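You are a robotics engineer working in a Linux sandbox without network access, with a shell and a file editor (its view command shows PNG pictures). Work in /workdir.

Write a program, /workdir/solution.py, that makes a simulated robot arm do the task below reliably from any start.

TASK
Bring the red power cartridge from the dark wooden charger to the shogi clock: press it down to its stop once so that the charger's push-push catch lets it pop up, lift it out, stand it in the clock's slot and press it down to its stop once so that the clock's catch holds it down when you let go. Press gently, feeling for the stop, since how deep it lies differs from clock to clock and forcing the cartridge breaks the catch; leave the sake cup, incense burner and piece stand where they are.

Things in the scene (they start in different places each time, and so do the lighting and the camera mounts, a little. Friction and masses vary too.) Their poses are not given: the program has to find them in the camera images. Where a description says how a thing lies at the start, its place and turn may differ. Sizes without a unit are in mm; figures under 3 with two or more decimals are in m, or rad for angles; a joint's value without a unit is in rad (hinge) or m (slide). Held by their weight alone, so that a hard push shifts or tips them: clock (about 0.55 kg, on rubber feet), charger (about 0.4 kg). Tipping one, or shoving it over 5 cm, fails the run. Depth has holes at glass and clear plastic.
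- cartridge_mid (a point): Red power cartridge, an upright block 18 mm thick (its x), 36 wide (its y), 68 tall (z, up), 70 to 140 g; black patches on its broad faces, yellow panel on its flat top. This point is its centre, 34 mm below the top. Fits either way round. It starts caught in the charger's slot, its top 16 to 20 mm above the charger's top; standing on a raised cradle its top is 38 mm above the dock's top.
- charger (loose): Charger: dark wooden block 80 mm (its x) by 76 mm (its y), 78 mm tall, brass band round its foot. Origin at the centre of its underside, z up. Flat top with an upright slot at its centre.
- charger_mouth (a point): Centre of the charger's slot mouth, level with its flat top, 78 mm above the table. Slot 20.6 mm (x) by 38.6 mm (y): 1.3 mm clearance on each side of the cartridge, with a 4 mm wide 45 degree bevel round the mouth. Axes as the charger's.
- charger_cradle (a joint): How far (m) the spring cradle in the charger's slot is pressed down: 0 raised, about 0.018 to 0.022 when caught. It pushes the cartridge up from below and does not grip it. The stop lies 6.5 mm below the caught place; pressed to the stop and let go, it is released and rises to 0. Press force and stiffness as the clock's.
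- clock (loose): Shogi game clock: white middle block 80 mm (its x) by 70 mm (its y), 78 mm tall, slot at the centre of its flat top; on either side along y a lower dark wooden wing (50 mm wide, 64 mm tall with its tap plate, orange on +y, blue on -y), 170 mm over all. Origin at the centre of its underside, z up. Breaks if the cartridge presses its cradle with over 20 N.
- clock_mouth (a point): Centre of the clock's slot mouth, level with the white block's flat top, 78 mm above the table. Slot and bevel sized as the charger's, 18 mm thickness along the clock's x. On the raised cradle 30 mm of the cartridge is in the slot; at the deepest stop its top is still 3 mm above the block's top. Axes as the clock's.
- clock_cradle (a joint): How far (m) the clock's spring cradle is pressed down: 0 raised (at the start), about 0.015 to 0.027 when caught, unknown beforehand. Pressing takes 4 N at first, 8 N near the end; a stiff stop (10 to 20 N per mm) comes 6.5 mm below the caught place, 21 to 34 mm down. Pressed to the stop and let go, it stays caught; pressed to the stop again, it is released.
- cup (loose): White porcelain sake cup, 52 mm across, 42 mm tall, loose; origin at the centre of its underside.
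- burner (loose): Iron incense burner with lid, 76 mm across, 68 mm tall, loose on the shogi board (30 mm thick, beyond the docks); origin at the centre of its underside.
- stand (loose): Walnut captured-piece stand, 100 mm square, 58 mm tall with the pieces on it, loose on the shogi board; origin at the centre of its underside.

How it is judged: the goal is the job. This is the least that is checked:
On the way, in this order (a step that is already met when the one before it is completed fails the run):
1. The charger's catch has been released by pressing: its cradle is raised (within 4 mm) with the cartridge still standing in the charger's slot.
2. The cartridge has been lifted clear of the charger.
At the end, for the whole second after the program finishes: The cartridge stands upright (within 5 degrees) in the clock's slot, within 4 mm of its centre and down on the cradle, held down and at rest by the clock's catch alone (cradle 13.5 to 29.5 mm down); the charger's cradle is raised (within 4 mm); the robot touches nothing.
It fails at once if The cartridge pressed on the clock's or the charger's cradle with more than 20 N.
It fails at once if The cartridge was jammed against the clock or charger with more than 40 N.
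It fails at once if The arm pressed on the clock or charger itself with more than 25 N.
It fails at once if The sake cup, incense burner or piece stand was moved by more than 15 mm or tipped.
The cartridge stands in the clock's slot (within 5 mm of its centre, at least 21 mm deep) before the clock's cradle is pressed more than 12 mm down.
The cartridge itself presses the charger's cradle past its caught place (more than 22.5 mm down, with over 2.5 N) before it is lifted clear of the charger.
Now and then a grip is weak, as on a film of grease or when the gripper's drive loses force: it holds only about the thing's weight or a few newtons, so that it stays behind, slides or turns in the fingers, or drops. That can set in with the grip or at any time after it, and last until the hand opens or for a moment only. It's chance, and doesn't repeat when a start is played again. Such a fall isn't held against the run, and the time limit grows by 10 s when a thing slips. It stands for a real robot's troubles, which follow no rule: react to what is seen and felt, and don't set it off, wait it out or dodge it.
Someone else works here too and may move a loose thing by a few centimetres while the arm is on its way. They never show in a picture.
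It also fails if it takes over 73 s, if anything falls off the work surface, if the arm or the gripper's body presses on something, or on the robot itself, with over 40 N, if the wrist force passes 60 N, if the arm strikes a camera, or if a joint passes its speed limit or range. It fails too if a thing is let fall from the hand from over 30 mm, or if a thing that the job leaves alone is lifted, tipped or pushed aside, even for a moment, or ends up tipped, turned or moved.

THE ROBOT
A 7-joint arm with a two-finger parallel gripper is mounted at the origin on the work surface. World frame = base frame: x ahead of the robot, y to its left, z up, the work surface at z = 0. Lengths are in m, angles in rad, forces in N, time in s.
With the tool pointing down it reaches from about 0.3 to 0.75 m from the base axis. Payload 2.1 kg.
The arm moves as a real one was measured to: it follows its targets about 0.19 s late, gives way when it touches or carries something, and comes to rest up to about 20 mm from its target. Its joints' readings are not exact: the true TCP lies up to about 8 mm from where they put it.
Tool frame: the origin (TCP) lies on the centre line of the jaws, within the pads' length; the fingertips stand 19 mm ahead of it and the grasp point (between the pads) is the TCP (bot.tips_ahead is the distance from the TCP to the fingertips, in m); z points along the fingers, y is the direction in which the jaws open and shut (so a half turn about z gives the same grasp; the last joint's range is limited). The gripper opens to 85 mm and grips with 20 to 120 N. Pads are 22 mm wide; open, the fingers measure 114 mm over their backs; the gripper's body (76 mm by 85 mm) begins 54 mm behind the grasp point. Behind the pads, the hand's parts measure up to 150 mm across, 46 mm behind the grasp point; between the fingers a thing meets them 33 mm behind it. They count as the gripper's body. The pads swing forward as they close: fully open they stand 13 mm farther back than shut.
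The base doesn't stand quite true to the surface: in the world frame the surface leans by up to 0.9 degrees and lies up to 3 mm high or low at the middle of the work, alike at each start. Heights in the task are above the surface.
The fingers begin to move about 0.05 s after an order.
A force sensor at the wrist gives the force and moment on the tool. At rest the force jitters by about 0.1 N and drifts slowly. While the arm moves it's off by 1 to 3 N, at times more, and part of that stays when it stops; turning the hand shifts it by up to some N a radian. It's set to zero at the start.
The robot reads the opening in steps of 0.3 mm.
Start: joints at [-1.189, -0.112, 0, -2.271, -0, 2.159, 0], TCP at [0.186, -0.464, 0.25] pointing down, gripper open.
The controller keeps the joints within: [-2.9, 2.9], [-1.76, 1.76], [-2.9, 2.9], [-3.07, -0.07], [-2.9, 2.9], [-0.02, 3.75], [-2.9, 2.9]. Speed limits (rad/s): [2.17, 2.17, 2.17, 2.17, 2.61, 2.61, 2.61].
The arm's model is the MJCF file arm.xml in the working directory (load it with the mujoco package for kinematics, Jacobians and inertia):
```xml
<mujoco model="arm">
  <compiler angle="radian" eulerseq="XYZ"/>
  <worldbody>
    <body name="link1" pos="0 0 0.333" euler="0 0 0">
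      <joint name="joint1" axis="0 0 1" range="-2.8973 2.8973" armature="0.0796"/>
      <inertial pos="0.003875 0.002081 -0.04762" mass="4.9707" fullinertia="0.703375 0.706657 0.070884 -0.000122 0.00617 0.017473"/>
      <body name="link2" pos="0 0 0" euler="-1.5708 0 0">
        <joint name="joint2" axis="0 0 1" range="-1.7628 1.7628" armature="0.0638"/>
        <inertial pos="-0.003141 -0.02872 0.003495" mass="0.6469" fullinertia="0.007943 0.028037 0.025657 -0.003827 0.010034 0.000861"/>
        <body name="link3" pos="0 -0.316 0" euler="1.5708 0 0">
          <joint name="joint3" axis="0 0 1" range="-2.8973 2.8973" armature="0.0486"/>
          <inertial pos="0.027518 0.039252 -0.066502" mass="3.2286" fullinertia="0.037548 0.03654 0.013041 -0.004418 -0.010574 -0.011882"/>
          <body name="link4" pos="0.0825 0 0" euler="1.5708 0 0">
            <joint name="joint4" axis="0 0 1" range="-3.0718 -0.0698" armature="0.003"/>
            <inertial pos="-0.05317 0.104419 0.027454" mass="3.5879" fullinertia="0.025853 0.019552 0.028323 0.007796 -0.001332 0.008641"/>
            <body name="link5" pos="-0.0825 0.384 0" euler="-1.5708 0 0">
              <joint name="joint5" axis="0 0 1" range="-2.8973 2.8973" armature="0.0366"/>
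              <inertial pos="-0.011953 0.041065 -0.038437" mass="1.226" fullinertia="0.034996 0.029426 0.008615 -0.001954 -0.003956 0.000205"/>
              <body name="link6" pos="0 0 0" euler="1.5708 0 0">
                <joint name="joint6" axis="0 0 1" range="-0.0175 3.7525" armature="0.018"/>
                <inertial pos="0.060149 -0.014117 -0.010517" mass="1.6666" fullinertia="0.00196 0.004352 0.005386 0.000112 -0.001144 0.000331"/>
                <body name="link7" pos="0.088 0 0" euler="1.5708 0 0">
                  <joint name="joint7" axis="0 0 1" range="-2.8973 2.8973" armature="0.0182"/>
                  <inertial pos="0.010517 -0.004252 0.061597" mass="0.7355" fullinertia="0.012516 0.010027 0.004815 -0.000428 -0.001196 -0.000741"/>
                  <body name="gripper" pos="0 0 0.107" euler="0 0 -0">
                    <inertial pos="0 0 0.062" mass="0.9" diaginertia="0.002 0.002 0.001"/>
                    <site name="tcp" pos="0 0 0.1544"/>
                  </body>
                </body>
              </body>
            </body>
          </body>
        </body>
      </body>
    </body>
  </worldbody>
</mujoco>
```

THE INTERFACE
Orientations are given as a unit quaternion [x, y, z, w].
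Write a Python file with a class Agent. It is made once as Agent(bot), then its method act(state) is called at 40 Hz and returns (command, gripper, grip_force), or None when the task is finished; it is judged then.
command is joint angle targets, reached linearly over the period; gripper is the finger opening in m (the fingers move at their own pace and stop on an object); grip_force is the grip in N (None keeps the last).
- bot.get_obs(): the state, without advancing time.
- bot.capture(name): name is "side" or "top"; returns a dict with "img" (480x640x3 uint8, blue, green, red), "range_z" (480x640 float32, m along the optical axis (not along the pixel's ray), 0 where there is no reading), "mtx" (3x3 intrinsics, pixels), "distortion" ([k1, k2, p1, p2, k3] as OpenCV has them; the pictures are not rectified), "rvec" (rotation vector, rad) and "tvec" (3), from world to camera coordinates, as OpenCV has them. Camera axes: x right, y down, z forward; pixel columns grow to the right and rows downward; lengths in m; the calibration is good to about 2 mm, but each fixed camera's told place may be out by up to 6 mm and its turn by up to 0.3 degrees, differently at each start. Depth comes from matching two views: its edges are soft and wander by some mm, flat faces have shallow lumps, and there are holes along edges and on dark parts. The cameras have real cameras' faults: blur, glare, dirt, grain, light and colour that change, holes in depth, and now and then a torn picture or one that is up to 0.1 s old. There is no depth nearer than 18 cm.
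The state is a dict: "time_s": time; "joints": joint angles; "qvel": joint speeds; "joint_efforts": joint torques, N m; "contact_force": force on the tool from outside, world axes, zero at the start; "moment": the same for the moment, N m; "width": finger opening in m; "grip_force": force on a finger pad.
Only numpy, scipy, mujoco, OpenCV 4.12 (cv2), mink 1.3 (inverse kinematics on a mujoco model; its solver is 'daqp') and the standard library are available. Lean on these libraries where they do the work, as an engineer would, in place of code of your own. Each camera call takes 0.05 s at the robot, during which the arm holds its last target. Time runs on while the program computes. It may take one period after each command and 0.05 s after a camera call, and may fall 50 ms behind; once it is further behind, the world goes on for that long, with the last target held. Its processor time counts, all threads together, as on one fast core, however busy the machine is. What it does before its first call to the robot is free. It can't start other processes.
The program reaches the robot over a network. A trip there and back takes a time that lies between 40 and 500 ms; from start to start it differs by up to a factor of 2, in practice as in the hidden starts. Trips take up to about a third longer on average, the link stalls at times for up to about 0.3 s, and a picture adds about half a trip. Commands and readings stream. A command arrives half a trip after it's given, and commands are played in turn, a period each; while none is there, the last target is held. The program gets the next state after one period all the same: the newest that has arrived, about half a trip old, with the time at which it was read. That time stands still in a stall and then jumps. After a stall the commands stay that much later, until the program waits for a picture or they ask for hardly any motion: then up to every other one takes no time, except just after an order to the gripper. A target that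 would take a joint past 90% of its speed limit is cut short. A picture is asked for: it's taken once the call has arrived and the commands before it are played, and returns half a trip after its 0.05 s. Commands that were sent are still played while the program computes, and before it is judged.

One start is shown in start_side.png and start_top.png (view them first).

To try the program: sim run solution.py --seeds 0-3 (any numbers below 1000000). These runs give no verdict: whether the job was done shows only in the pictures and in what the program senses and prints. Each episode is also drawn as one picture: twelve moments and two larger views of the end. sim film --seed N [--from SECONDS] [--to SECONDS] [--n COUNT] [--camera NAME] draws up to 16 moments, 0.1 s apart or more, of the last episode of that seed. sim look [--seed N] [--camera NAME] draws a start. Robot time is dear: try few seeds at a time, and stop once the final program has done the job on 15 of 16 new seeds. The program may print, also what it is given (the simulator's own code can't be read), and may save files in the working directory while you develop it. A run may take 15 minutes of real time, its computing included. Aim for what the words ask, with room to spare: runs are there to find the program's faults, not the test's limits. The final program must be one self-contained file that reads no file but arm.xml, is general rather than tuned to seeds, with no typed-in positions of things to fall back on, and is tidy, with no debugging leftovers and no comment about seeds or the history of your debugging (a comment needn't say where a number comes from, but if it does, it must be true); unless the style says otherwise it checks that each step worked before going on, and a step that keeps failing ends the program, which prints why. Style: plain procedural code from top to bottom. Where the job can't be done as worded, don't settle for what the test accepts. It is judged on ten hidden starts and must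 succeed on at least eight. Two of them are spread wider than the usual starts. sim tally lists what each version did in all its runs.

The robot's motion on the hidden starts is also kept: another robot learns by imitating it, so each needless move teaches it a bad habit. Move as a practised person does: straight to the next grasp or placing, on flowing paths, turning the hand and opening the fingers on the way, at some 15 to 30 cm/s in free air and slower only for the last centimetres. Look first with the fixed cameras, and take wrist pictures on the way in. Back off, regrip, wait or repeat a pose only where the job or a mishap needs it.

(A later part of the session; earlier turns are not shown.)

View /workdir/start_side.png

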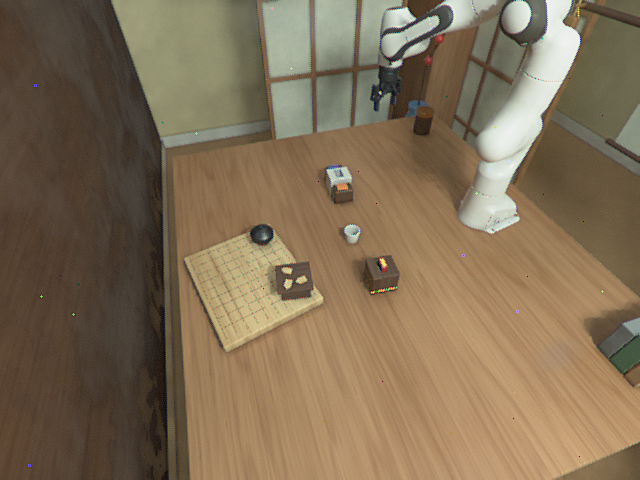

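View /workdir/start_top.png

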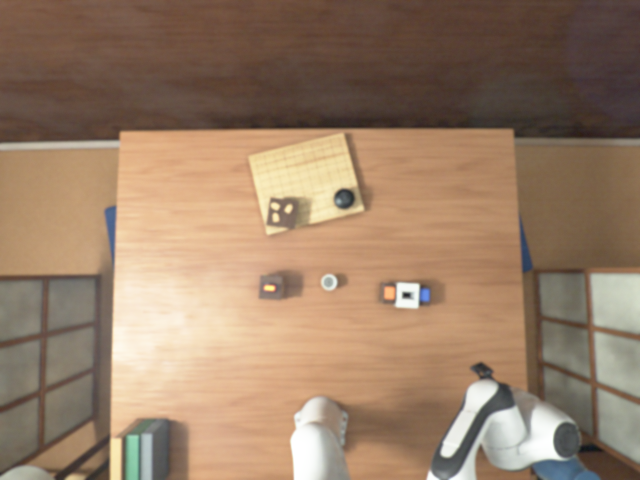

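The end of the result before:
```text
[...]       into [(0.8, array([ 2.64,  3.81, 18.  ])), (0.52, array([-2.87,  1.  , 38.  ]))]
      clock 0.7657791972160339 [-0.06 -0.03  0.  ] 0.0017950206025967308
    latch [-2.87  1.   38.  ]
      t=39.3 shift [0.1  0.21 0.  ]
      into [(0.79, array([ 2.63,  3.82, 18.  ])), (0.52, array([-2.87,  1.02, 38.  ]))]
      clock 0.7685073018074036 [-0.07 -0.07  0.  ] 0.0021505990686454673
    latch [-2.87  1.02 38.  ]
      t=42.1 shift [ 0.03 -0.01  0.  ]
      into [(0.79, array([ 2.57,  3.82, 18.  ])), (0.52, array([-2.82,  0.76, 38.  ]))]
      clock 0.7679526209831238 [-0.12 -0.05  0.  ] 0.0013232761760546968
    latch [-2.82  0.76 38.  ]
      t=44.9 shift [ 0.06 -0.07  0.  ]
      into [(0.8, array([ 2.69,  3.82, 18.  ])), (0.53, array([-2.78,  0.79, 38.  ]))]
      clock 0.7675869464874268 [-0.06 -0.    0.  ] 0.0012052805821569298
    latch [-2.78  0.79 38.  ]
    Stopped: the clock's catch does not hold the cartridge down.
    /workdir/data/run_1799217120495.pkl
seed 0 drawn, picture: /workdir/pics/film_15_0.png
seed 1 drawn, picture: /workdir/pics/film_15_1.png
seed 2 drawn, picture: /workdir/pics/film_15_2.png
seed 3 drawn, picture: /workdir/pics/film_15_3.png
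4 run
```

```bash
cd /workdir; python h.py 9536 1312 9983 0495; cat > i.py <<'E'
from rp import *
ims=[]
for k in sys.argv[1:]:
    L,R=load(k); v=np.array([l['qvel'] for l in L]); i,j=np.unravel_index(abs(v).argmax(),v.shape); print(k,'vmax',v[i,j],j,L[i]['time_s'],L[i]['tag'],np.array([l['time_s'] for l in L[i-8:i+3]]))
    for r in R[:2]:
        c=r.side; P=point_cloud(c).reshape(-1,3); mouth=R[0].charger.pos; yaw=R[0].charger.yaw
        P=P[abs(P[:,2]-.04)<.025]-mouth; P=P[(np.hypot(P[:,0],P[:,1])<.065)&(P[:,:2]@(c.eye-mouth)[:2]>0)]
        ys=np.radians(np.arange(-44,45)); cost=[np.std((abs(P@turn(yaw+y))[:,:2]-[.04,.038]).max(1)) for y in ys]; print('  yaw',len(P),np.degrees(ys[np.argmin(cost)]))
    for r in R:
        if r.held_pos is None: continue
        c=r.side; w=r.state['width']; fa=placed([(drum(55,-235,-185),WHITE)],r.tcp,r.tcp_rot)
        s,p=locate(c,lambda p:hand_shape(p,r.tcp_rot,w),r.tcp,10,cover=fa); H=hand_shape(p,r.tcp_rot,w)
        rot=r.tcp_rot@r.held_rot; e=p+r.tcp_rot@(r.held_pos*UP); a,b=locate(c,lambda p:cartridge_shape(c.eye,p,rot),e,10,cover=H,channels=REDNESS)
        print('  hand',round(s,2),(p-r.tcp)*1e3,'held',round(a,2),(b-e)*1e3,(b-e)@r.tcp_rot*1e3,np.array([match(c,cartridge_shape(c.eye,b,turn(t,r.tcp_rot[:,1])@rot),4,cover=H,channels=REDNESS)[0] for t in np.radians(np.arange(-30,31,7.5))]))
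        ims.append(crop(c,p-.01*UP,s=10,w=26,h=36,shape=cartridge_shape(c.eye,b,rot)+H[-3:-1]+H[:1]))
tile(ims,3,'v0.png')
E
python i.py 9536 1312 9983 0495
```

View /workdir/v0.png

```text
[552.67 376.89 151.43] radii [30.58 36.7 ] None
[548.92 361.71 146.35] radii [36.88 45.61] None
[ 533.86 -151.01  167.67] radii [34.69 39.31] [-0.4  -0.   24.12]
[ 533.93 -153.34  167.79] radii [36.3  41.44] [ 0.73  0.44 24.12]
[ 532.59 -153.08  167.44] radii [38.33 42.03] [ 0.73  0.44 24.12]
[ 410.87 -189.48  150.82] radii [26.09 31.7 ] None
[ 411.06 -188.99  150.83] radii [25.43 30.24] None
[553.23 298.44 151.08] radii [30.44 36.89] None
[542.91 280.19 146.3 ] radii [36.02 42.9 ] None
[531.64 265.49 146.73] radii [47.57 52.31] None
[545.59 286.99 146.62] radii [46.35 54.01] None
[545.57 286.59 146.55] radii [47.81 53.43] None
[ 423.64 -186.76  150.8 ] radii [28.05 32.72] None
[ 419.72 -208.98  147.07] radii [36.67 40.76] None
[425.11 291.7  167.15] radii [34.73 42.4 ] [ 0.51  0.   23.92]
[425.9  291.21 167.18] radii [33.94 42.4 ] [ 3.4   4.43 23.93]
[424.18 286.24 156.04] radii [33.72 41.37] [ 3.4   4.43 23.93]
9536 vmax -1.24439283647166 6 18.6833 stand_in_clock/look_at_clock/move [18.48 18.51 18.53 18.56 18.58 18.61 18.63 18.66 18.68 18.71 18.73]
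  yaw 327 -1.0
  yaw 341 -2.0
  hand 0.68 [1.4  7.73 0.  ] held 0.89 [-0.7  -0.56  0.  ] [ 0.76  0.47 -0.  ] [0.67 0.69 0.73 0.81 0.89 0.85 0.74 0.68 0.57]
  hand 0.57 [ 0.19 -1.41  0.  ] held 0.9 [-2.03 -1.04  0.  ] [-0.2   2.28  0.  ] [0.74 0.8  0.85 0.86 0.9  0.81 0.75 0.6  0.51]
  hand 0.59 [-0.73 -2.22  0.  ] held 0.89 [-3.63 -0.21  0.  ] [3.51 0.95 0.01] [0.68 0.7  0.78 0.83 0.89 0.83 0.76 0.68 0.61]
1312 vmax 0.9719738756733683 6 1.925 pop_up/move [1.73 1.76 1.78 1.8  1.83 1.86 1.88 1.91 1.93 1.96 1.98]
  yaw 281 0.0
  yaw 296 -1.0
9983 vmax 0.9859773094366517 6 2.3167 pop_up/move [2.12 2.14 2.17 2.19 2.23 2.24 2.27 2.29 2.32 2.34 2.37]
  yaw 343 0.0
  yaw 337 -1.0
0495 vmax -2.0252508085758842 6 16.6917 stand_in_clock/look_at_clock/move [16.49 16.52 16.54 16.57 16.59 16.62 16.64 16.67 16.69 16.72 16.74]
  yaw 267 5.0
  yaw 279 3.0000000000000004
  hand 0.45 [ 1.24 -2.47  0.  ] held 0.83 [-4.31 -3.73  0.  ] [3.49 4.5  0.01] [0.61 0.67 0.76 0.77 0.84 0.76 0.67 0.54 0.31]
  hand 0.6 [ 0.91 -0.72  0.  ] held 0.85 [-5.76 -2.7   0.  ] [-3.17  5.52  0.01] [0.29 0.36 0.44 0.54 0.85 0.58 0.45 0.42 0.34]
  hand 0.54 [ 1.23 -0.52  0.  ] held 0.8 [-3.24 -1.12  0.  ] [3.12 1.43 0.09] [0.5  0.49 0.55 0.67 0.8  0.76 0.57 0.44 0.07]
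```

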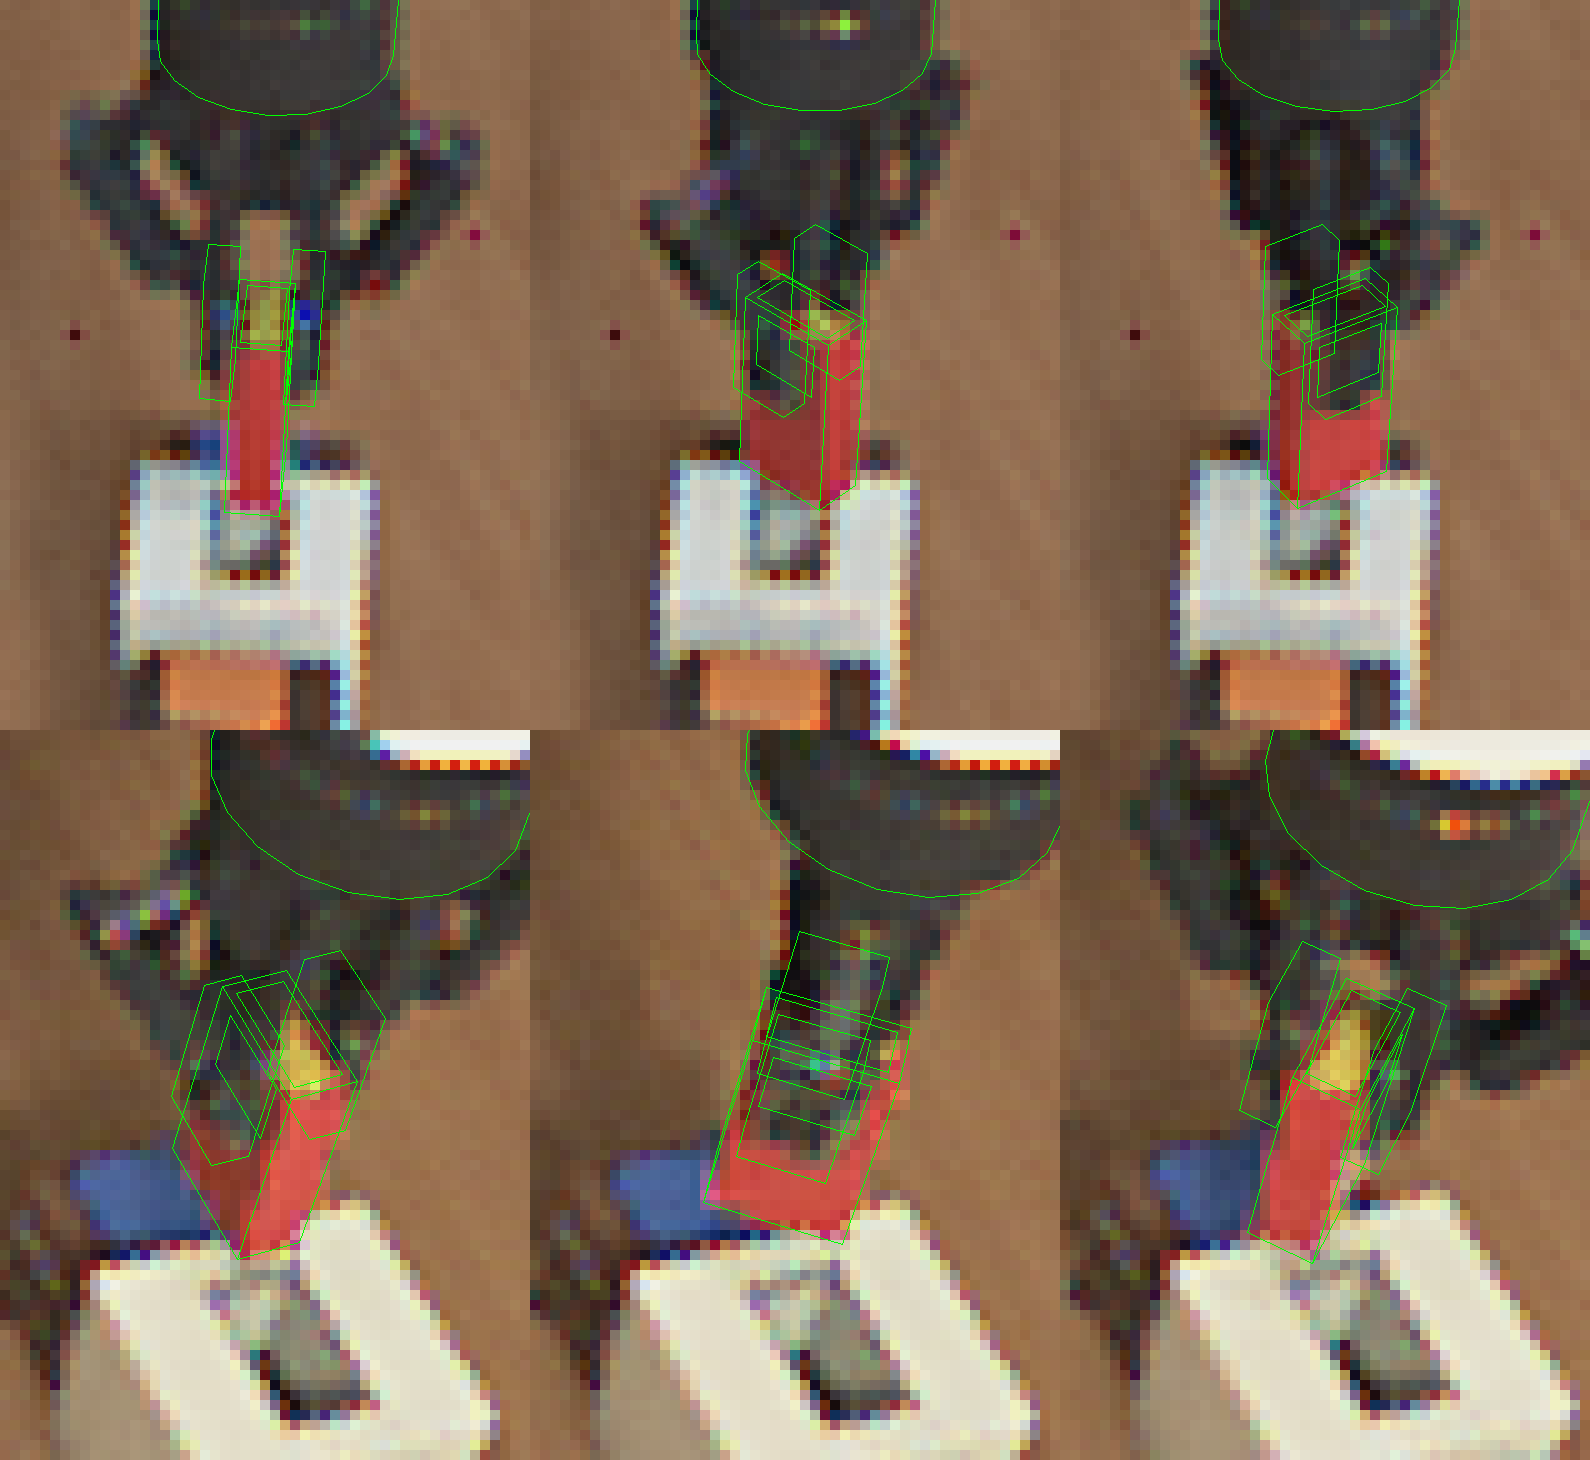

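```bash
cd /workdir; python - <<'E'
from ed import *
import ed
rep('from collections import deque\n','from collections import deque\nfrom itertools import product\n')
rep('from scipy.spatial.transform','from scipy.spatial import KDTree\nfrom scipy.spatial.transform')
rep('TURN_SPEED = 1.2','TURN_SPEED = 1.0')
rep('box([4, 60 * side','box([3, 60 * side')
rep("\n# The hand.\n","LEDGES = np.array([0, 30, 64, 78]) * MM    # table, board, the clock's wings, the docks' tops\n\n# The hand.\n")
rep('OPEN = 48 * MM\nSHUT = 0.0\n','SHUT, OPEN, WIDE = 0.0, 48 * MM, 66 * MM\nBODY_RADIUS = 36 * MM\n')
rep("look at a dock\n","look at a dock\nCLEAR = 170 * MM                   # height of the TCP for carrying over things\n")
fn('look','''
def look(rig, ranging=False):
    """Take a side picture with the arm at rest and shift the arm's model onto the hand in it.

    The hand's height is left as it is, unless ranging asks to take it from depth.
    """
    cam = rig.side
    yield from wait(rig, 0.12)
    for _ in range(TRIES):
        take_picture(rig, cam)
        forearm = placed([(drum(55, -235, -185), WHITE)], rig.tcp, rig.tcp_rot)
        score, pos = locate(cam, lambda p: hand_shape(p, rig.tcp_rot, rig.state["width"]),
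                            rig.tcp, 10, cover=forearm)
        print("  hand", round(score, 2))
        if score > FAIR_MATCH:
            break
    else:
        raise GiveUp("the side camera does not show the hand")
    ray = (cam.eye - pos) / apart(cam.eye, pos)
    if ranging:
        points = points_around(cam, pos + 0.13 * UP, 30) - pos
        body = points[(abs(points[:, 2] - 0.13) < 15 * MM)
                      & (abs(points @ np.cross(ray, UP)) < 20 * MM)]
        radii = np.linalg.norm(body[:, :2], axis=1)
        if np.sum(radii < 2 * BODY_RADIUS) > 20:
            pos = pos + ray * (np.median(radii[radii < 2 * BODY_RADIUS]) - BODY_RADIUS)
    shift_arm(rig, pos - rig.tcp)
    rig.zero = rig.state["contact_force"]
    rig.hand = hand_shape(rig.tcp, rig.tcp_rot, rig.state["width"])
''')
rep('GOOD_MATCH = 0.4','FAIR_MATCH, GOOD_MATCH = 0.3, 0.45')
rep('def project(','''def points_around(cam, pos, pixels):
    """The depth points in a square of the picture round a position."""
    u, v = np.maximum(project(cam, pos[None])[0].astype(int), pixels)
    return point_cloud(cam)[v - pixels:v + pixels, u - pixels:u + pixels].reshape(-1, 3)


def project(''')
rep('''def point_cloud(cam):
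    return cam.rays * cv2.medianBlur(cam.depth, 3)[..., None] + cam.eye.astype(np.float32)''','''def point_cloud(cam, window=np.s_[:, :]):
    return cam.rays[window] * cv2.medianBlur(cam.depth, 3)[window][..., None] + np.float32(cam.eye)''')
rep('point_cloud(cam)[v - pixels:v + pixels, u - pixels:u + pixels]','point_cloud(cam, np.s_[v - pixels:v + pixels, u - pixels:u + pixels])')
rep('''    u, v = np.maximum(project(cam, mouth[None])[0].astype(int), 15)
    points = cloud[v - 15:v + 16, u - 15:u + 16].reshape(-1, 3) - mouth
''','''    points = points_around(cam, mouth, 15) - mouth
''')
rep('stands_proud(cam, cloud, dock.pos)','stands_proud(cam, dock.pos)'); rep('stands_proud(cam, cloud, mouth)','stands_proud(cam, mouth)')
fn('look_into','''
def find_in(rig, dock, tops):
    """Position of the cartridge's top if it stands in the dock at one of these heights."""
    found = [locate_standing(rig.side, dock, z, 3, rig.hand) for z in tops]
    print("  in", [(round(s, 2), (p - dock.pos) / MM) for s, p in found])
    score, top = max(((score - max(apart(top, dock.pos) - 5 * MM, 0) / (20 * MM), top)
                      for score, top in found), key=lambda pair: pair[0])
    return top if score > GOOD_MATCH else None
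''')
fn('follow_charger','''
def follow_charger(rig, top_height):
    """Find the charger by its cartridge; if it was moved, measure its turn by its near faces."""
    cam, charger = rig.side, rig.charger
    score, top = locate_standing(cam, charger, top_height, 28, rig.hand)
    print("  charger", round(score, 2), (top - charger.pos) / MM)
    if score < GOOD_MATCH or apart(top, charger.pos) < 4 * MM:
        return
    charger.pos = at_height(top, DOCK_TOP)
    points = points_around(cam, charger.pos, 45) - at_height(top, DOCK_TOP / 2)
    faces = points[(abs(points[:, 2]) < 25 * MM) & (np.linalg.norm(points[:, :2], axis=1) < 65 * MM)
                   & (points[:, :2] @ (cam.eye - top)[:2] > 0)]
    if len(faces) > 60:
        twist = min(np.radians(np.arange(-44, 45, 2)), key=lambda extra: np.std(
            (abs(faces @ turn(charger.yaw + extra))[:, :2] / MM - [40, 38]).max(axis=1)))
        print("  twist", twist)
        charger.yaw += twist * (abs(twist) > 0.09)
''')
fn('follow_clock','''
def follow_clock(rig, cover):
    """Find the clock again in the side picture; returns whether it was seen."""
    score, mouth, yaw = locate_clock(rig.side, rig.clock.pos, rig.clock.yaw, 28, cover)
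    print("  clock", round(score, 2), (mouth - rig.clock.pos) / MM, round(yaw - rig.clock.yaw, 3))
    if score > GOOD_MATCH:
        rig.clock.pos, rig.clock.yaw = mouth, yaw
    return score > GOOD_MATCH
''')
fn('look_at_clock','''
def measure_hold(rig):
    """See how the cartridge sits in the fingers; returns its shape, or None if it isn't seen."""
    cam = rig.side
    options = dict(cover=rig.hand, channels=REDNESS)

    def swung(angle):
        rot = rig.tcp_rot @ turn(angle, [0, 1, 0])
        return rig.tcp + rot @ rig.held_pos, rot @ rig.held_rot

    step = 0.1
    angles = step * np.arange(-8, 9)
    scores = [match(cam, cartridge_shape(cam.eye, *swung(angle)), 10, **options)[0]
              for angle in angles]
    best = 1 + np.argmax(scores[1:-1])
    swing = angles[best] + step * peak(*scores[best - 1:best + 2])
    expected, rot = swung(swing if scores[best] > scores[len(angles) // 2] + 0.02 else 0.0)
    score, pos = locate(cam, lambda p: cartridge_shape(cam.eye, p, rot), expected, 10, **options)
    print("  held", round(score, 2), round(swing, 2), (pos - expected) / MM)
    if score < GOOD_MATCH:
        return None
    ray = (cam.eye - pos) / apart(cam.eye, pos)
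    nearer = (pos - expected) @ ray
    if abs(nearer) > 7 * MM:    # it only seems nearer or farther: it has slid along the pads
        pos = pos - nearer * ray
    rig.held_pos, rig.held_rot = (pos - rig.tcp) @ rig.tcp_rot, rig.tcp_rot.T @ rot
    return cartridge_shape(cam.eye, pos, rot)


def reddest_point(cam):
    """The purest red spot in reach that stands off the table."""
    blue, green, red = cv2.split(cv2.GaussianBlur(np.float32(cam.img), (0, 0), 1.2))
    cloud = point_cloud(cam)
    x, y, z = cv2.split(cloud)
    possible = (z > 7 * MM) & (z < 0.15) & (x > 0.15) & (np.hypot(x, y) < 0.85)
    redness = (red - green - abs(green - blue)) / (red + 40)
    return cloud.reshape(-1, 3)[np.argmax(redness * possible)].astype(float)


def find_fallen(rig):
    """Score and pose of the loose cartridge: the way of lying that suits both pictures best."""
    def fit(pos, rot, reach):
        score, pos = locate(rig.top, lambda p: cartridge_shape(rig.top.eye, p, rot), pos, reach,
                            channels=REDNESS)
        aslant, _ = match(rig.side, cartridge_shape(rig.side.eye, pos, rot), 3, channels=REDNESS)
        return (score + aslant) / 2, pos, rot

    lies = [np.eye(3), turn(np.pi, [1, 0, 0]), turn(np.pi / 2, [1, 0, 0]), turn(np.pi / 2, [0, 1, 0])]
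    spots = [reddest_point(rig.top), reddest_point(rig.side)]
    fits = []
    for spot, lie in product(spots[:1] if apart(*spots) < 35 * MM else spots, lies):
        tall = abs(lie[2]) @ CARTRIDGE
        floor = LEDGES[np.argmin(abs(LEDGES + 0.8 * tall - spot[2]))]
        fits += [fit(at_height(spot, floor + tall / 2), turn(yaw) @ lie, 9)
                 for yaw in np.arange(6 if abs(lie[2, 2]) > 0.5 else 12) * np.pi / 6]
    score, pos, rot = max(fits, key=lambda found: found[0])
    for step in (0.17, 0.06):
        score, pos, rot = max((fit(pos, turn(extra) @ rot, 2) for extra in (-step, 0, step)),
                              key=lambda found: found[0])
    print("  fallen", round(score, 2), pos / MM, rot[:, 2], rot[:, 0], np.array(spots) / MM)
    return score, pos, rot


def find_obstacles(rig, pos, rot):
    """Points on everything that stands on the table, except the cartridge at this pose."""
    points = point_cloud(rig.top)[::2, ::2].reshape(-1, 3)
    points = points[(points[:, 2] > 15 * MM) & (points[:, 2] < 0.12)
                    & (np.linalg.norm(points[:, :2], axis=1) < 0.9)]
    return points[(abs((points - pos) @ rot) > CARTRIDGE / 2 + 9 * MM).any(axis=1)]
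''')
rep('    return points[(abs((points - pos) @ rot) > CARTRIDGE / 2 + 9 * MM).any(axis=1)]\n\n\n','    return points[(abs((points - pos) @ rot) > CARTRIDGE / 2 + 9 * MM).any(axis=1)]\n\n\n')
fn('tare','')
fn('pointing_down','''
def pointing_down(yaw):
    """The hand pointing down with its jaws along this heading."""
    jaws = turn(yaw)[:, 0]
    return np.column_stack([np.cross(jaws, -UP), jaws, -UP])


def twist_between(start, end):
    return Rotation.from_matrix(end @ start.T).as_rotvec()


def reachable(rig, *poses):
    """Whether the hand can go through these poses with the joints well inside their ranges."""
    trial = mink.Configuration(rig.model, rig.plan.q)
    low, high = rig.model.jnt_range.T
    for (start, start_rot), (end, end_rot) in zip(((rig.pos, rig.rot), *poses), poses):
        twist = twist_between(start_rot, end_rot)
        for share in np.linspace(0.2, 1, 5):
            pos = start + share * (end - start)
            solve_joints(rig, trial, pos, turn(share, twist) @ start_rot, 3)
            if (np.linalg.norm(trial.data.site("tcp").xpos - pos) > 2 * MM
                    or np.minimum(trial.q - low, high - trial.q).min() < 0.15):
                return False
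    return True


def easier_way(rig, pos, rot, then=None):
    """Of rot and its half turn, the nearer that the arm reaches, best with the next dock too."""
    def nearest_first(start, end):
        return sorted((end, turn(np.pi) @ end),
                      key=lambda way: np.linalg.norm(twist_between(start, way)))

    ways = nearest_first(rig.rot, rot)
    for way in ways if then else ():
        onward = at_height(then.pos, CLEAR), nearest_first(way, pointing_down(then.yaw))[0]
        if reachable(rig, (pos, way), onward):
            return way
    for way in ways:
        if reachable(rig, (pos, way)):
            return way
    raise GiveUp("the cartridge or its dock is out of reach")


def same_way(rig, rot):
    """Of rot and its half turn, the one that the hand is already near."""
    return rot if rot[:, 1] @ rig.rot[:, 1] > 0 else turn(np.pi) @ rot
''')
rep('twist = Rotation.from_matrix(part.rot @ start_rot.T).as_rotvec()','twist = twist_between(start_rot, part.rot)')
a=ed.s.index('def press('); b=ed.s.index('class Agent')
ed.s=ed.s[:a]+'''def press(rig, top, yaw, least_travel):
    """Press the cartridge's top with the shut fingertips until its stop is felt.

    Returns the tips' height at first touch and how far they went on; 0 if no stop was felt.
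    """
    rig.width = SHUT
    rot = same_way(rig, pointing_down(yaw))
    start = top + (TIPS + 4 * MM) * UP
    yield from move(rig, leg(at_height(top, (rig.pos[2] + start[2]) / 2 + 2 * MM), NEAR, rot),
                    leg(start, NEAR / 2), sink=FEEL)
    touch = rig.tcp[2]
    while rig.force[2] < STOP_FORCE:
        touching = rig.force[2] > TOUCH_FORCE
        if not touching:
            touch = rig.tcp[2]
        if touch - TIPS < top[2] - 11 * MM or rig.tcp[2] - rig.pos[2] > 40 * MM:
            return touch - TIPS, 0.0
        near_stop = touching and touch - rig.tcp[2] > least_travel - FEEL * REACTION
        rig.pos = rig.pos - rig.fresh * (PRESS if near_stop else FEEL) * PERIOD * UP
        yield command(rig, touching * rig.force[2])
    print("press", round((touch - TIPS - top[2]) / MM, 1), round((touch - rig.tcp[2]) / MM, 1))
    return touch - TIPS, touch - rig.tcp[2]


def pop_up(rig):
    """Release the charger's catch; returns the top of the raised cartridge."""
    charger = rig.charger
    hover = at_height(charger.pos, HOVER)
    rot = easier_way(rig, hover, pointing_down(charger.yaw), then=rig.clock)
    yield from move(rig, leg(hover, TRAVEL, rot))
    yield from look(rig, ranging=True)
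    follow_charger(rig, CAUGHT)
    expected = CAUGHT
    for _ in range(TRIES + 2):
        top = find_in(rig, charger, (CAUGHT, RAISED))
        if top is None:
            yield from look(rig)
            follow_charger(rig, expected)
        elif top[2] == RAISED:
            return top
        else:
            touch, travel = yield from press(rig, top, charger.yaw, OVERTRAVEL)
            if abs(travel - OVERTRAVEL) < 4 * MM:
                shift_arm(rig, (CAUGHT - touch) * UP)
                expected = RAISED
            yield from move(rig, leg(at_height(rig.pos, RAISED + TIPS), NEAR * 0.6, width=OPEN),
                            leg(at_height(rig.pos, HOVER - 4 * MM), NEAR / 2))
            yield from look(rig)
    raise GiveUp("the cartridge was not seen to pop up in the charger")


def grip(rig, pos, rot):
    """Close on the cartridge, thought to be at this pose; returns whether it is held."""
    across = abs(rig.rot[:, 1] @ rot) @ CARTRIDGE
    rig.width = SHUT
    for _ in range(round(1.5 / PERIOD)):
        before = rig.state["width"]
        yield command(rig)
        width = rig.state["width"]
        if rig.fresh and width < across + 4 * MM and before - width < 0.5 * MM:
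            break
    print("  grip", width / MM, rig.state["grip_force"], rig.force)
    if abs(width - across) > 4 * MM:
        return False
    rig.held_pos, rig.held_rot = (pos - rig.tcp) @ rig.tcp_rot * [1, 0, 1], rig.rot.T @ rot
    return True


def let_go(rig, width):
    """Open the fingers and give them a moment to leave the cartridge."""
    rig.width, rig.held_pos = width, None
    yield from wait(rig, 0.1)


def carry_to_clock(rig, pos, rot):
    """Grasp the upright cartridge and bring it over the clock; returns whether it got there."""
    rig.width = OPEN
    top = pos + HALF_LENGTH * UP
    above = top + (TIPS + 2 * MM) * UP
    hand = easier_way(rig, above, rot @ pointing_down(0))
    legs = [leg(above, NEAR, hand), leg(top - GRIP_DEPTH * UP, NEAR * 0.7)]
    if apart(rig.pos, top) > 20 * MM:
        legs.insert(0, leg(at_height(top, max(rig.pos[2], above[2] + 20 * MM)), TRAVEL, hand))
    yield from move(rig, *legs)
    if not (yield from grip(rig, pos, rot)):
        return False
    over = at_height(rig.clock.pos, CLEAR)
    hand = easier_way(rig, over, pointing_down(rig.clock.yaw))
    yield from move(rig, leg(at_height(rig.pos, CLEAR), NEAR), leg(over, TRAVEL, hand))
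    return not dropped(rig)


def lower_into_slot(rig):
    """Lower the held cartridge onto the clock's cradle, giving way to the bevel's push.

    Returns whether it went in.
    """
    rot = same_way(rig, turn(rig.clock.yaw) @ rig.held_rot.T)
    mouth = rig.clock.pos + HALF_LENGTH * UP - rot @ rig.held_pos
    aligned = max((rig.pos[2] + mouth[2]) / 2 + 4 * MM, mouth[2] + 15 * MM)
    yield from move(rig, leg(at_height(mouth, aligned), NEAR, rot),
                    leg(mouth + 3 * MM * UP, NEAR / 2), sink=FEEL)
    while not dropped(rig):
        depth = mouth[2] - rig.tcp[2]
        if depth > 12 * MM and mouth[2] - rig.pos[2] > SEATED + MM:
            print("in", (rig.tcp - mouth) / MM, rig.force)
            return True
        if rig.force[2] > BLOCKED_FORCE or rig.tcp[2] - rig.pos[2] > 30 * MM:
            print("blocked", depth / MM, rig.force)
            rig.held_pos = rig.held_pos + (depth - MM) * UP @ rot    # its foot is on the clock's top
            return False
        push = rig.force[:2] - np.clip(rig.force[:2], -0.7, 0.7)
        touching = rig.force[2] > TOUCH_FORCE
        speed = np.r_[np.clip(4 * push, -8, 8) * MM, -PRESS / 2 if touching else -FEEL]
        rig.pos = rig.pos + rig.fresh * speed * PERIOD
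        yield command(rig, touching * rig.force[2])
    return False


def insert(rig):
    """Look at the held cartridge and the slot, and put it in, unless it leaves the hand first."""
    for _ in range(TRIES + 1):
        yield from look(rig)
        if dropped(rig):
            return
        cartridge = measure_hold(rig)
        if cartridge and follow_clock(rig, rig.hand + cartridge):
            if (yield from lower_into_slot(rig)) or dropped(rig):
                return
            yield from move(rig, leg(at_height(rig.pos, rig.tcp[2] + 25 * MM), NEAR))
    raise GiveUp("the cartridge could not be lined up with the clock's slot")


def hand_fits(obstacles, pos, rot):
    """Whether the open hand can come straight down to this pose."""
    parts = [([15, 48, 24], -2), ([24, 68, 12], -36), ([24, 80, 25], -70), ([55, 55, 120], -175)]
    for lift in (0, 30 * MM, 60 * MM):
        points = (obstacles - pos - lift * UP) @ rot / MM
        if sum((abs(points - z * UP) < half).all(axis=1).sum() for half, z in parts) > 2:
            return False
    return True


def clear_spot(obstacles, near):
    """A nearby point of the table, in easy reach and with room round it."""
    spots = np.array([turn(bearing)[:2, 0] * radius for bearing in np.linspace(-0.9, 0.9, 37)
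                      for radius in np.linspace(0.38, 0.58, 9)])
    room, _ = KDTree(obstacles[:, :2]).query(spots)
    return spots[np.argmax(10 * np.minimum(room, 0.13) - np.linalg.norm(spots - near[:2], axis=1))]


def plan_righting(rig, obstacles, pos, rot):
    """A grasp and a placing that bring the fallen cartridge a step nearer to standing.

    Held aslant by its top end, it can be stood up by a quarter turn of the hand. Where there is
    no room for that, it is laid down in the open first. Returns the hand's pose at the grasp and
    at the placing, and the cartridge's new pose.
    """
    spot = at_height(clear_spot(obstacles, pos), 0)
    bearing = np.arctan2(spot[1], spot[0])
    floor = pos[2] - abs(rot[2]) @ CARTRIDGE / 2
    for slant in np.radians([0, 45, 90, 135]):
        plans = []
        for sign, quarter in product((1, -1) if slant else (1,), range(4)):
            hold = pointing_down(quarter * np.pi / 2) @ turn(sign * slant, [0, 1, 0])
            hand = rot @ hold
            grasp = pos + rot[:, 2] * (HALF_LENGTH - GRIP_DEPTH) * np.cos(slant)
            grasp[2] = max(grasp[2], floor + abs(hand[2]) @ [11 * MM, 0, TIPS] + 2 * MM)
            if hand[2, 2] > -0.6 or not hand_fits(obstacles, grasp, hand):
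                continue
            lean = slant if slant < 1 else slant - np.pi / 2
            for heading in bearing + np.pi / 2 + np.arange(0, 2, 0.25 if slant < 1 else 1) * np.pi:
                end_hand = pointing_down(heading) @ turn(sign * lean, [0, 1, 0])
                end_rot = end_hand @ hold.T
                end_pos = at_height(spot, abs(end_rot[2]) @ CARTRIDGE / 2)
                placing = end_pos + end_rot @ rot.T @ (grasp - pos)
                effort = (np.linalg.norm(twist_between(rig.rot, hand))
                          + np.linalg.norm(twist_between(hand, end_hand)))
                plans.append((effort, (grasp, hand), (placing, end_hand), (end_pos, end_rot)))
        for _, grasp, placing, result in sorted(plans, key=lambda plan: plan[0]):
            if hand_fits(obstacles, *placing) and reachable(rig, grasp, placing):
                print("  right", np.degrees(slant), grasp[0] / MM, placing[0] / MM)
                return grasp, placing, result
    raise GiveUp("the fallen cartridge lies where the hand cannot grasp it")


def set_down(rig, lowest):
    """Sink until something bears the hand's load, or to the given height."""
    rig.zero = np.median(rig.forces, axis=0)
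    while rig.force[2] < 2 * TOUCH_FORCE and rig.pos[2] > lowest and not dropped(rig):
        rig.pos = rig.pos - rig.fresh * PRESS * PERIOD * UP
        yield command(rig)


def shift_fallen(rig, pose, grasp, placing):
    """Take the cartridge at this pose from the grasp to the placing, and rise again."""
    (start, hand), (end, end_hand) = grasp, placing
    rig.width = WIDE
    yield from move(rig, leg(at_height(start, max(start[2] + 50 * MM, HOVER)), TRAVEL, hand),
                    leg(start + 25 * MM * UP, TRAVEL), leg(start, NEAR / 2))
    if (yield from grip(rig, *pose)):
        height = CLEAR if apart(start, end) > 50 * MM else CLEAR / 2
        yield from move(rig, leg(at_height(start, height), TRAVEL * 0.7),
                        leg(at_height(end, height), TRAVEL, end_hand),
                        leg(end + 20 * MM * UP, TRAVEL * 0.7), leg(end + 4 * MM * UP, NEAR / 3),
                        sink=PRESS)
        yield from set_down(rig, end[2] - 10 * MM)
    yield from let_go(rig, WIDE)
    jaws = rig.rot[:, 1]
    yield from move(rig, leg(rig.pos + 50 * MM * UP, NEAR),
                    leg(at_height(rig.pos, max(CLEAR, rig.pos[2] + 50 * MM)), TRAVEL,
                        pointing_down(np.arctan2(jaws[1], jaws[0]))))


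def search(rig):
    """Draw the arm out of the top camera's view and find the cartridge's pose."""
    back = at_height(rig.pos * 0.3 / np.linalg.norm(rig.pos[:2]), 0.26)
    yield from move(rig, leg(back, TRAVEL))
    for _ in range(TRIES):
        take_picture(rig, rig.top)
        take_picture(rig, rig.side)
        score, pos, rot = find_fallen(rig)
        if score > FAIR_MATCH:
            return pos, rot
    raise GiveUp("the cartridge fell and was not found again")


def stand_up(rig):
    """Find the fallen cartridge and get it standing where it can be grasped; returns its pose."""
    pos, rot = yield from search(rig)
    obstacles = find_obstacles(rig, pos, rot)
    yield from move(rig, leg(at_height(pos, max(CLEAR, pos[2] + 75 * MM)), TRAVEL))
    yield from look(rig)
    for _ in range(TRIES):
        grasp = pos + (HALF_LENGTH - GRIP_DEPTH) * UP
        if rot[2, 2] > 0.9 and hand_fits(obstacles, grasp, rot @ pointing_down(0)):
            return pos, rot
        grasp, placing, result = plan_righting(rig, obstacles, pos, rot)
        yield from shift_fallen(rig, (pos, rot), grasp, placing)
        yield from look(rig)
        rot = result[1]
        score, pos = locate(rig.side, lambda p: cartridge_shape(rig.side.eye, p, rot), result[0], 8,
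                            cover=rig.hand, channels=REDNESS)
        print("  put", score, (pos - result[0]) / MM)
        if score < SURE_MATCH:
            pos, rot = yield from search(rig)
            obstacles = find_obstacles(rig, pos, rot)
    raise GiveUp("the fallen cartridge could not be stood up")


def stand_in_clock(rig, top):
    """Bring the raised cartridge into the clock's slot; returns its top there."""
    pose = top - HALF_LENGTH * UP, turn(rig.charger.yaw)
    for _ in range(TRIES):
        if (yield from carry_to_clock(rig, *pose)):
            yield from insert(rig)
        delivered = rig.held_pos is not None and not dropped(rig)
        yield from let_go(rig, OPEN)
        if rig.pos[2] < CLEAR - 10 * MM:
            jaws = rig.rot[:, 1]
            free = at_height(rig.pos, rig.pos[2] + GRIP_DEPTH + TIPS + 5 * MM)
            yield from move(rig, leg(free, NEAR, width=SHUT if delivered else OPEN),
                            leg(free + 12 * MM * UP, NEAR,
                                pointing_down(np.arctan2(jaws[1], jaws[0]))))
        for _ in range(2):
            yield from look(rig)
            top = find_in(rig, rig.clock, (RAISED,))
            if top is not None:
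                return top
            top = find_in(rig, rig.charger, (CAUGHT, RAISED))
            if top is not None:
                break
            follow_clock(rig, rig.hand)
        print("The cartridge slipped; fetching it again.")
        if top is None:
            pose = yield from stand_up(rig)
        else:
            if top[2] == CAUGHT:
                top = yield from pop_up(rig)
            pose = top - HALF_LENGTH * UP, turn(rig.charger.yaw)
    raise GiveUp("the cartridge keeps slipping from the hand")


def latch(rig, top):
    """Press the cartridge in the clock, and see that it stays down."""
    clock = rig.clock
    for _ in range(TRIES + 2):
        if top is not None:
            yield from press(rig, top, clock.yaw, CLOCK_LEAST_TRAVEL)
            yield from move(rig, leg(at_height(rig.pos, CAUGHT + TIPS + 5 * MM), NEAR * 0.6),
                            leg(at_height(rig.pos, HOVER + 10 * MM), NEAR))
        yield from look(rig)
        top = find_in(rig, clock, (CAUGHT - 6 * MM, CAUGHT - MM, CAUGHT + 4 * MM, RAISED))
        if top is None:
            follow_clock(rig, rig.hand)
        elif top[2] < RAISED:
            return
    raise GiveUp("the cartridge was not seen to stay down in the clock")


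def job(rig):
    survey(rig)
    top = yield from pop_up(rig)
    top = yield from stand_in_clock(rig, top)
    yield from latch(rig, top)
    print("Done: the clock's catch holds the cartridge.")


'''+ed.s[b:]
rep('LAG = 10                           # periods from a command to the reading that shows it','REACTION = 0.35                    # s from a command to the reading that shows it, with margin')
rep('FAIR_MATCH, GOOD_MATCH = 0.3, 0.45','FAIR_MATCH, GOOD_MATCH, SURE_MATCH = 0.3, 0.45, 0.7')
rep('LEDGES = ',"SEATED = 30 * MM                   # length of it in the slot on a raised cradle\nOVERTRAVEL = 6.5 * MM              # from the caught place to the stop\nCLOCK_LEAST_TRAVEL = 21 * MM\nLEDGES = ")
save()
E
sim run dev.py --seeds 1-6
```

```text
seed 1: ran (21.04 s, 0.39 s of it while the program computed)
  peaks (forces smoothed over 0.04 s; joint_speed as a share of its limit): {'wrist_N': 12.09, 'joint_speed': 0.37}
  printed:
      hand 0.63
      t=2.8 shift [-3.39  1.48 -7.17]
      charger 0.86 [ 0.26  0.29 18.  ]
      in [(0.86, array([ 0.26,  0.29, 18.  ])), (0.51, array([-3.11,  1.25, 38.  ]))]
    press -0.2 7.6
      t=5.2 shift [0.   0.   0.22]
      hand 0.69
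      t=6.8 shift [-1.1   0.22  0.  ]
      in [(0.64, array([-10.28, -23.24,  18.  ])), (0.84, array([ 0.27,  1.38, 38.  ]))]
      grip 17.105 62.264639139175415 [-0.58  0.26  2.25]
      hand 0.55
      t=11.0 shift [-0.97 -5.21  0.  ]
      held 0.75 0.02 [-1.62 -4.06  0.  ]
      clock 0.67 [0.14 0.02 0.  ] -0.0
    in [ -0.53  -0.85 -26.5 ] [0.03 0.14 0.23]
      hand 0.55
      t=14.6 shift [0.85 0.7  0.  ]
      in [(0.75, array([ 0.25,  1.05, 38.  ]))]
    press -1.4 33.8
      hand 0.55
      t=19.6 shift [-0.04  0.06  0.  ]
      in [(0.83, array([-0.02,  1.71, 12.  ])), (0.79, array([ 2.48,  4.43, 17.  ])), (0.68, array([ 5.19,  7.36, 22.  ])), (0.61, array([-2.25,  2.82, 38.  ]))]
    Done: the clock's catch holds the cartridge.
    /workdir/data/run_1799217741069.pkl
seed 2: ran (23.08 s, 0.33 s of it while the program computed)
  peaks (forces smoothed over 0.04 s; joint_speed as a share of its limit): {'wrist_N': 13.03, 'joint_speed': 0.38}; upsets: ['clock was moved 19 mm at 12.7 s']
  printed:
      hand 0.52
      t=4.5 shift [ 4.84  6.66 -8.77]
      charger 0.85 [ 0.18 -0.48 18.  ]
      in [(0.85, array([ 0.18, -0.48, 18.  ])), (0.49, array([ 0.56,  0.25, 38.  ]))]
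    press -2.2 7.8
      t=7.4 shift [0.   0.   2.24]
      hand 0.57
      t=9.0 shift [0.12 0.41 0.  ]
      in [(0.8, array([ -5.61, -10.96,  18.  ])), (0.86, array([ 0.6 ,  0.57, 38.  ]))]
      grip 17.105 61.70651078224182 [-0.45 -0.67  2.34]
      hand 0.69
      t=13.6 shift [3.05 6.   0.  ]
      held 0.88 -0.01 [-0.97  1.76  0.  ]
      clock 0.75 [17.32 -8.88  0.  ] -0.007
    in [ -0.33   0.13 -24.83] [ 0.02 -0.13  0.28]
      hand 0.68
      t=16.8 shift [-0.01 -0.06  0.  ]
      in [(0.86, array([-0.78, -0.96, 38.  ]))]
    press 0.2 26.2
      hand 0.68
      t=21.6 shift [ 0.   -0.15  0.  ]
      in [(0.8, array([-2.81, -6.4 , 12.  ])), (0.87, array([-1.7 , -2.56, 17.  ])), (0.83, array([-0.85,  0.46, 22.  ])), (0.58, array([ 5.16, 20.15, 38.  ]))]
    Done: the clock's catch holds the cartridge.
    /workdir/data/run_1799217742494.pkl
seed 3: ran (21.47 s, 0.38 s of it while the program computed)
  peaks (forces smoothed over 0.04 s; joint_speed as a share of its limit): {'wrist_N': 12.22, 'joint_speed': 0.42}; upsets: ['clock was moved 25 mm at 10.3 s']
  printed:
      hand 0.68
      t=2.9 shift [-2.3   6.84 -6.46]
      charger 0.84 [ 0.1   0.27 18.  ]
      in [(0.84, array([ 0.1 ,  0.27, 18.  ])), (0.58, array([ 9.12, 22.22, 38.  ]))]
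    press -0.5 8.5
      t=5.4 shift [0.   0.   0.54]
      hand 0.7
      t=7.0 shift [ 0.02 -0.21  0.  ]
      in [(0.78, array([ -9.71, -24.9 ,  18.  ])), (0.86, array([-0.26, -0.  , 38.  ]))]
      grip 17.105 61.50677561759949 [ 0.98 -0.31  1.44]
      hand 0.46
      t=11.7 shift [ 1.16 -1.48  0.  ]
      held 0.84 -0.07 [-3.48 -4.11  0.  ]
      clock 0.75 [-12.57  21.57   0.  ] -0.001
    in [ -0.41  -0.51 -25.08] [-0.05 -0.67  0.68]
      hand 0.5
      t=15.1 shift [ 0.71 -0.91  0.  ]
      in [(0.81, array([ 0.67,  0.54, 38.  ]))]
    press 1.7 32.7
      hand 0.57
      t=20.0 shift [-0.25  0.19  0.  ]
      in [(0.82, array([ 0.19,  0.68, 12.  ])), (0.81, array([ 2.35,  2.63, 17.  ])), (0.71, array([ 4.61,  4.69, 22.  ])), (0.55, array([-2.88,  0.92, 38.  ]))]
    Done: the clock's catch holds the cartridge.
    /workdir/data/run_1799217741982.pkl
seed 4: ran (22.42 s, 0.38 s of it while the program computed)
  peaks (forces smoothed over 0.04 s; joint_speed as a share of its limit): {'wrist_N': 12.03, 'joint_speed': 0.37}
  printed:
      hand 0.49
      t=4.5 shift [-2.78 -0.14 -4.53]
      charger 0.81 [-0.45 -0.75 18.  ]
      in [(0.81, array([-0.46, -0.75, 18.  ])), (0.5, array([ 6.16,  8.87, 38.  ]))]
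    press 3.6 8.2
      t=7.2 shift [-0.   -0.   -3.64]
      hand 0.49
      t=8.8 shift [-3.15 -2.52  0.  ]
      in [(0.8, array([ -5.73, -10.47,  18.  ])), (0.78, array([ 1.66,  0.56, 38.  ]))]
      grip 17.105 61.62057280540466 [-0.24 -0.64  1.7 ]
      hand 0.6
      t=13.1 shift [3.01 1.38 0.  ]
      held 0.91 0.01 [-1.11  3.39  0.  ]
      clock 0.71 [-0.21  1.02  0.  ] -0.026
    in [ -0.46  -0.38 -25.69] [-0.18 -0.31  0.18]
      hand 0.52
      t=16.2 shift [-0.36 -0.32  0.  ]
      in [(0.88, array([ 0.72, -0.91, 38.  ]))]
    press -0.9 27.9
      hand 0.56
      t=21.0 shift [0.46 0.31 0.  ]
      in [(0.81, array([-0.48, -5.54, 12.  ])), (0.84, array([ 0.6 , -1.87, 17.  ])), (0.76, array([ 1.91,  2.34, 22.  ])), (0.57, array([ 6.73, 18.5 , 38.  ]))]
    Done: the clock's catch holds the cartridge.
    /workdir/data/run_1799217742463.pkl
seed 5: ran (20.97 s, 0.31 s of it while the program computed)
  peaks (forces smoothed over 0.04 s; joint_speed as a share of its limit): {'wrist_N': 13.04, 'joint_speed': 0.36}
  printed:
      hand 0.7
      t=3.2 shift [ -1.56   2.6  -10.77]
      charger 0.92 [-0.01  0.64 18.  ]
      in [(0.92, array([-0.01,  0.64, 18.  ])), (0.7, array([ 3.64, 21.5 , 38.  ]))]
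    press -2.0 8.4
      t=6.1 shift [0.   0.   2.03]
      hand 0.7
      t=7.8 shift [-0.3   1.42  0.  ]
      in [(0.74, array([ -2.9 , -23.79,  18.  ])), (0.86, array([ 1.27,  0.74, 38.  ]))]
      grip 17.105 61.49828910827637 [-0.16 -0.06  1.5 ]
      hand 0.51
      t=12.1 shift [-2.64 -3.65  0.  ]
      held 0.82 0.01 [-2.23 -4.65  0.  ]
      clock 0.72 [0.18 0.22 0.  ] 0.006
    in [ -0.49  -0.38 -26.16] [-0.04  0.05  0.13]
      hand 0.47
      t=15.2 shift [ 0.72 -0.43  0.  ]
      in [(0.83, array([ 1.05,  2.  , 38.  ]))]
    press -2.5 22.4
      hand 0.5
      t=19.6 shift [-0.17  0.72  0.  ]
      in [(0.72, array([-3.09, -3.12, 12.  ])), (0.82, array([-1.69, -0.7 , 17.  ])), (0.88, array([-0.48,  1.27, 22.  ])), (0.68, array([ 3.7 , 10.32, 38.  ]))]
    Done: the clock's catch holds the cartridge.
    /workdir/data/run_1799217774541.pkl
seed 6: ran (23.42 s, 0.32 s of it while the program computed)
  peaks (forces smoothed over 0.04 s; joint_speed as a share of its limit): {'wrist_N': 12.89, 'joint_speed': 0.41}
  printed:
      hand 0.61
      t=4.5 shift [-3.59  7.9  -8.42]
      charger 0.84 [-0.35 -0.65 18.  ]
      in [(0.84, array([-0.35, -0.65, 18.  ])), (0.58, array([ 3.81,  9.57, 38.  ]))]
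    press -1.5 8.2
      t=7.4 shift [0.   0.   1.46]
      hand 0.67
      t=8.9 shift [0.66 0.09 0.  ]
      in [(0.83, array([ -4.52, -12.33,  18.  ])), (0.84, array([ 0.42, -0.24, 38.  ]))]
      grip 17.105 61.67219281196594 [-0.08  0.05  1.24]
      hand 0.66
      t=13.4 shift [0.51 3.25 0.  ]
      held 0.91 0.03 [-2.54  0.47  0.  ]
      clock 0.77 [-0.32  0.47  0.  ] -0.025
    in [ -0.48  -1.54 -25.99] [-0.25 -0.39  0.4 ]
      hand 0.66
      t=16.5 shift [ 0.03 -1.16  0.  ]
      in [(0.87, array([-0.26, -1.56, 38.  ]))]
    press -0.6 32.8
      hand 0.64
      t=22.0 shift [ 0.3  -0.14  0.  ]
      in [(0.87, array([ 0.02, -2.21, 12.  ])), (0.78, array([ 0.82,  1.27, 17.  ])), (0.68, array([ 1.84,  5.64, 22.  ])), (0.35, array([-0.22,  0.33, 38.  ]))]
    Done: the clock's catch holds the cartridge.
    /workdir/data/run_1799217780568.pkl
seed 1 drawn, picture: /workdir/pics/film_21_1.png
seed 2 drawn, picture: /workdir/pics/film_21_2.png
seed 3 drawn, picture: /workdir/pics/film_21_3.png
seed 4 drawn, picture: /workdir/pics/film_21_4.png
seed 5 drawn, picture: /workdir/pics/film_21_5.png
seed 6 drawn, picture: /workdir/pics/film_21_6.png
6 run
```

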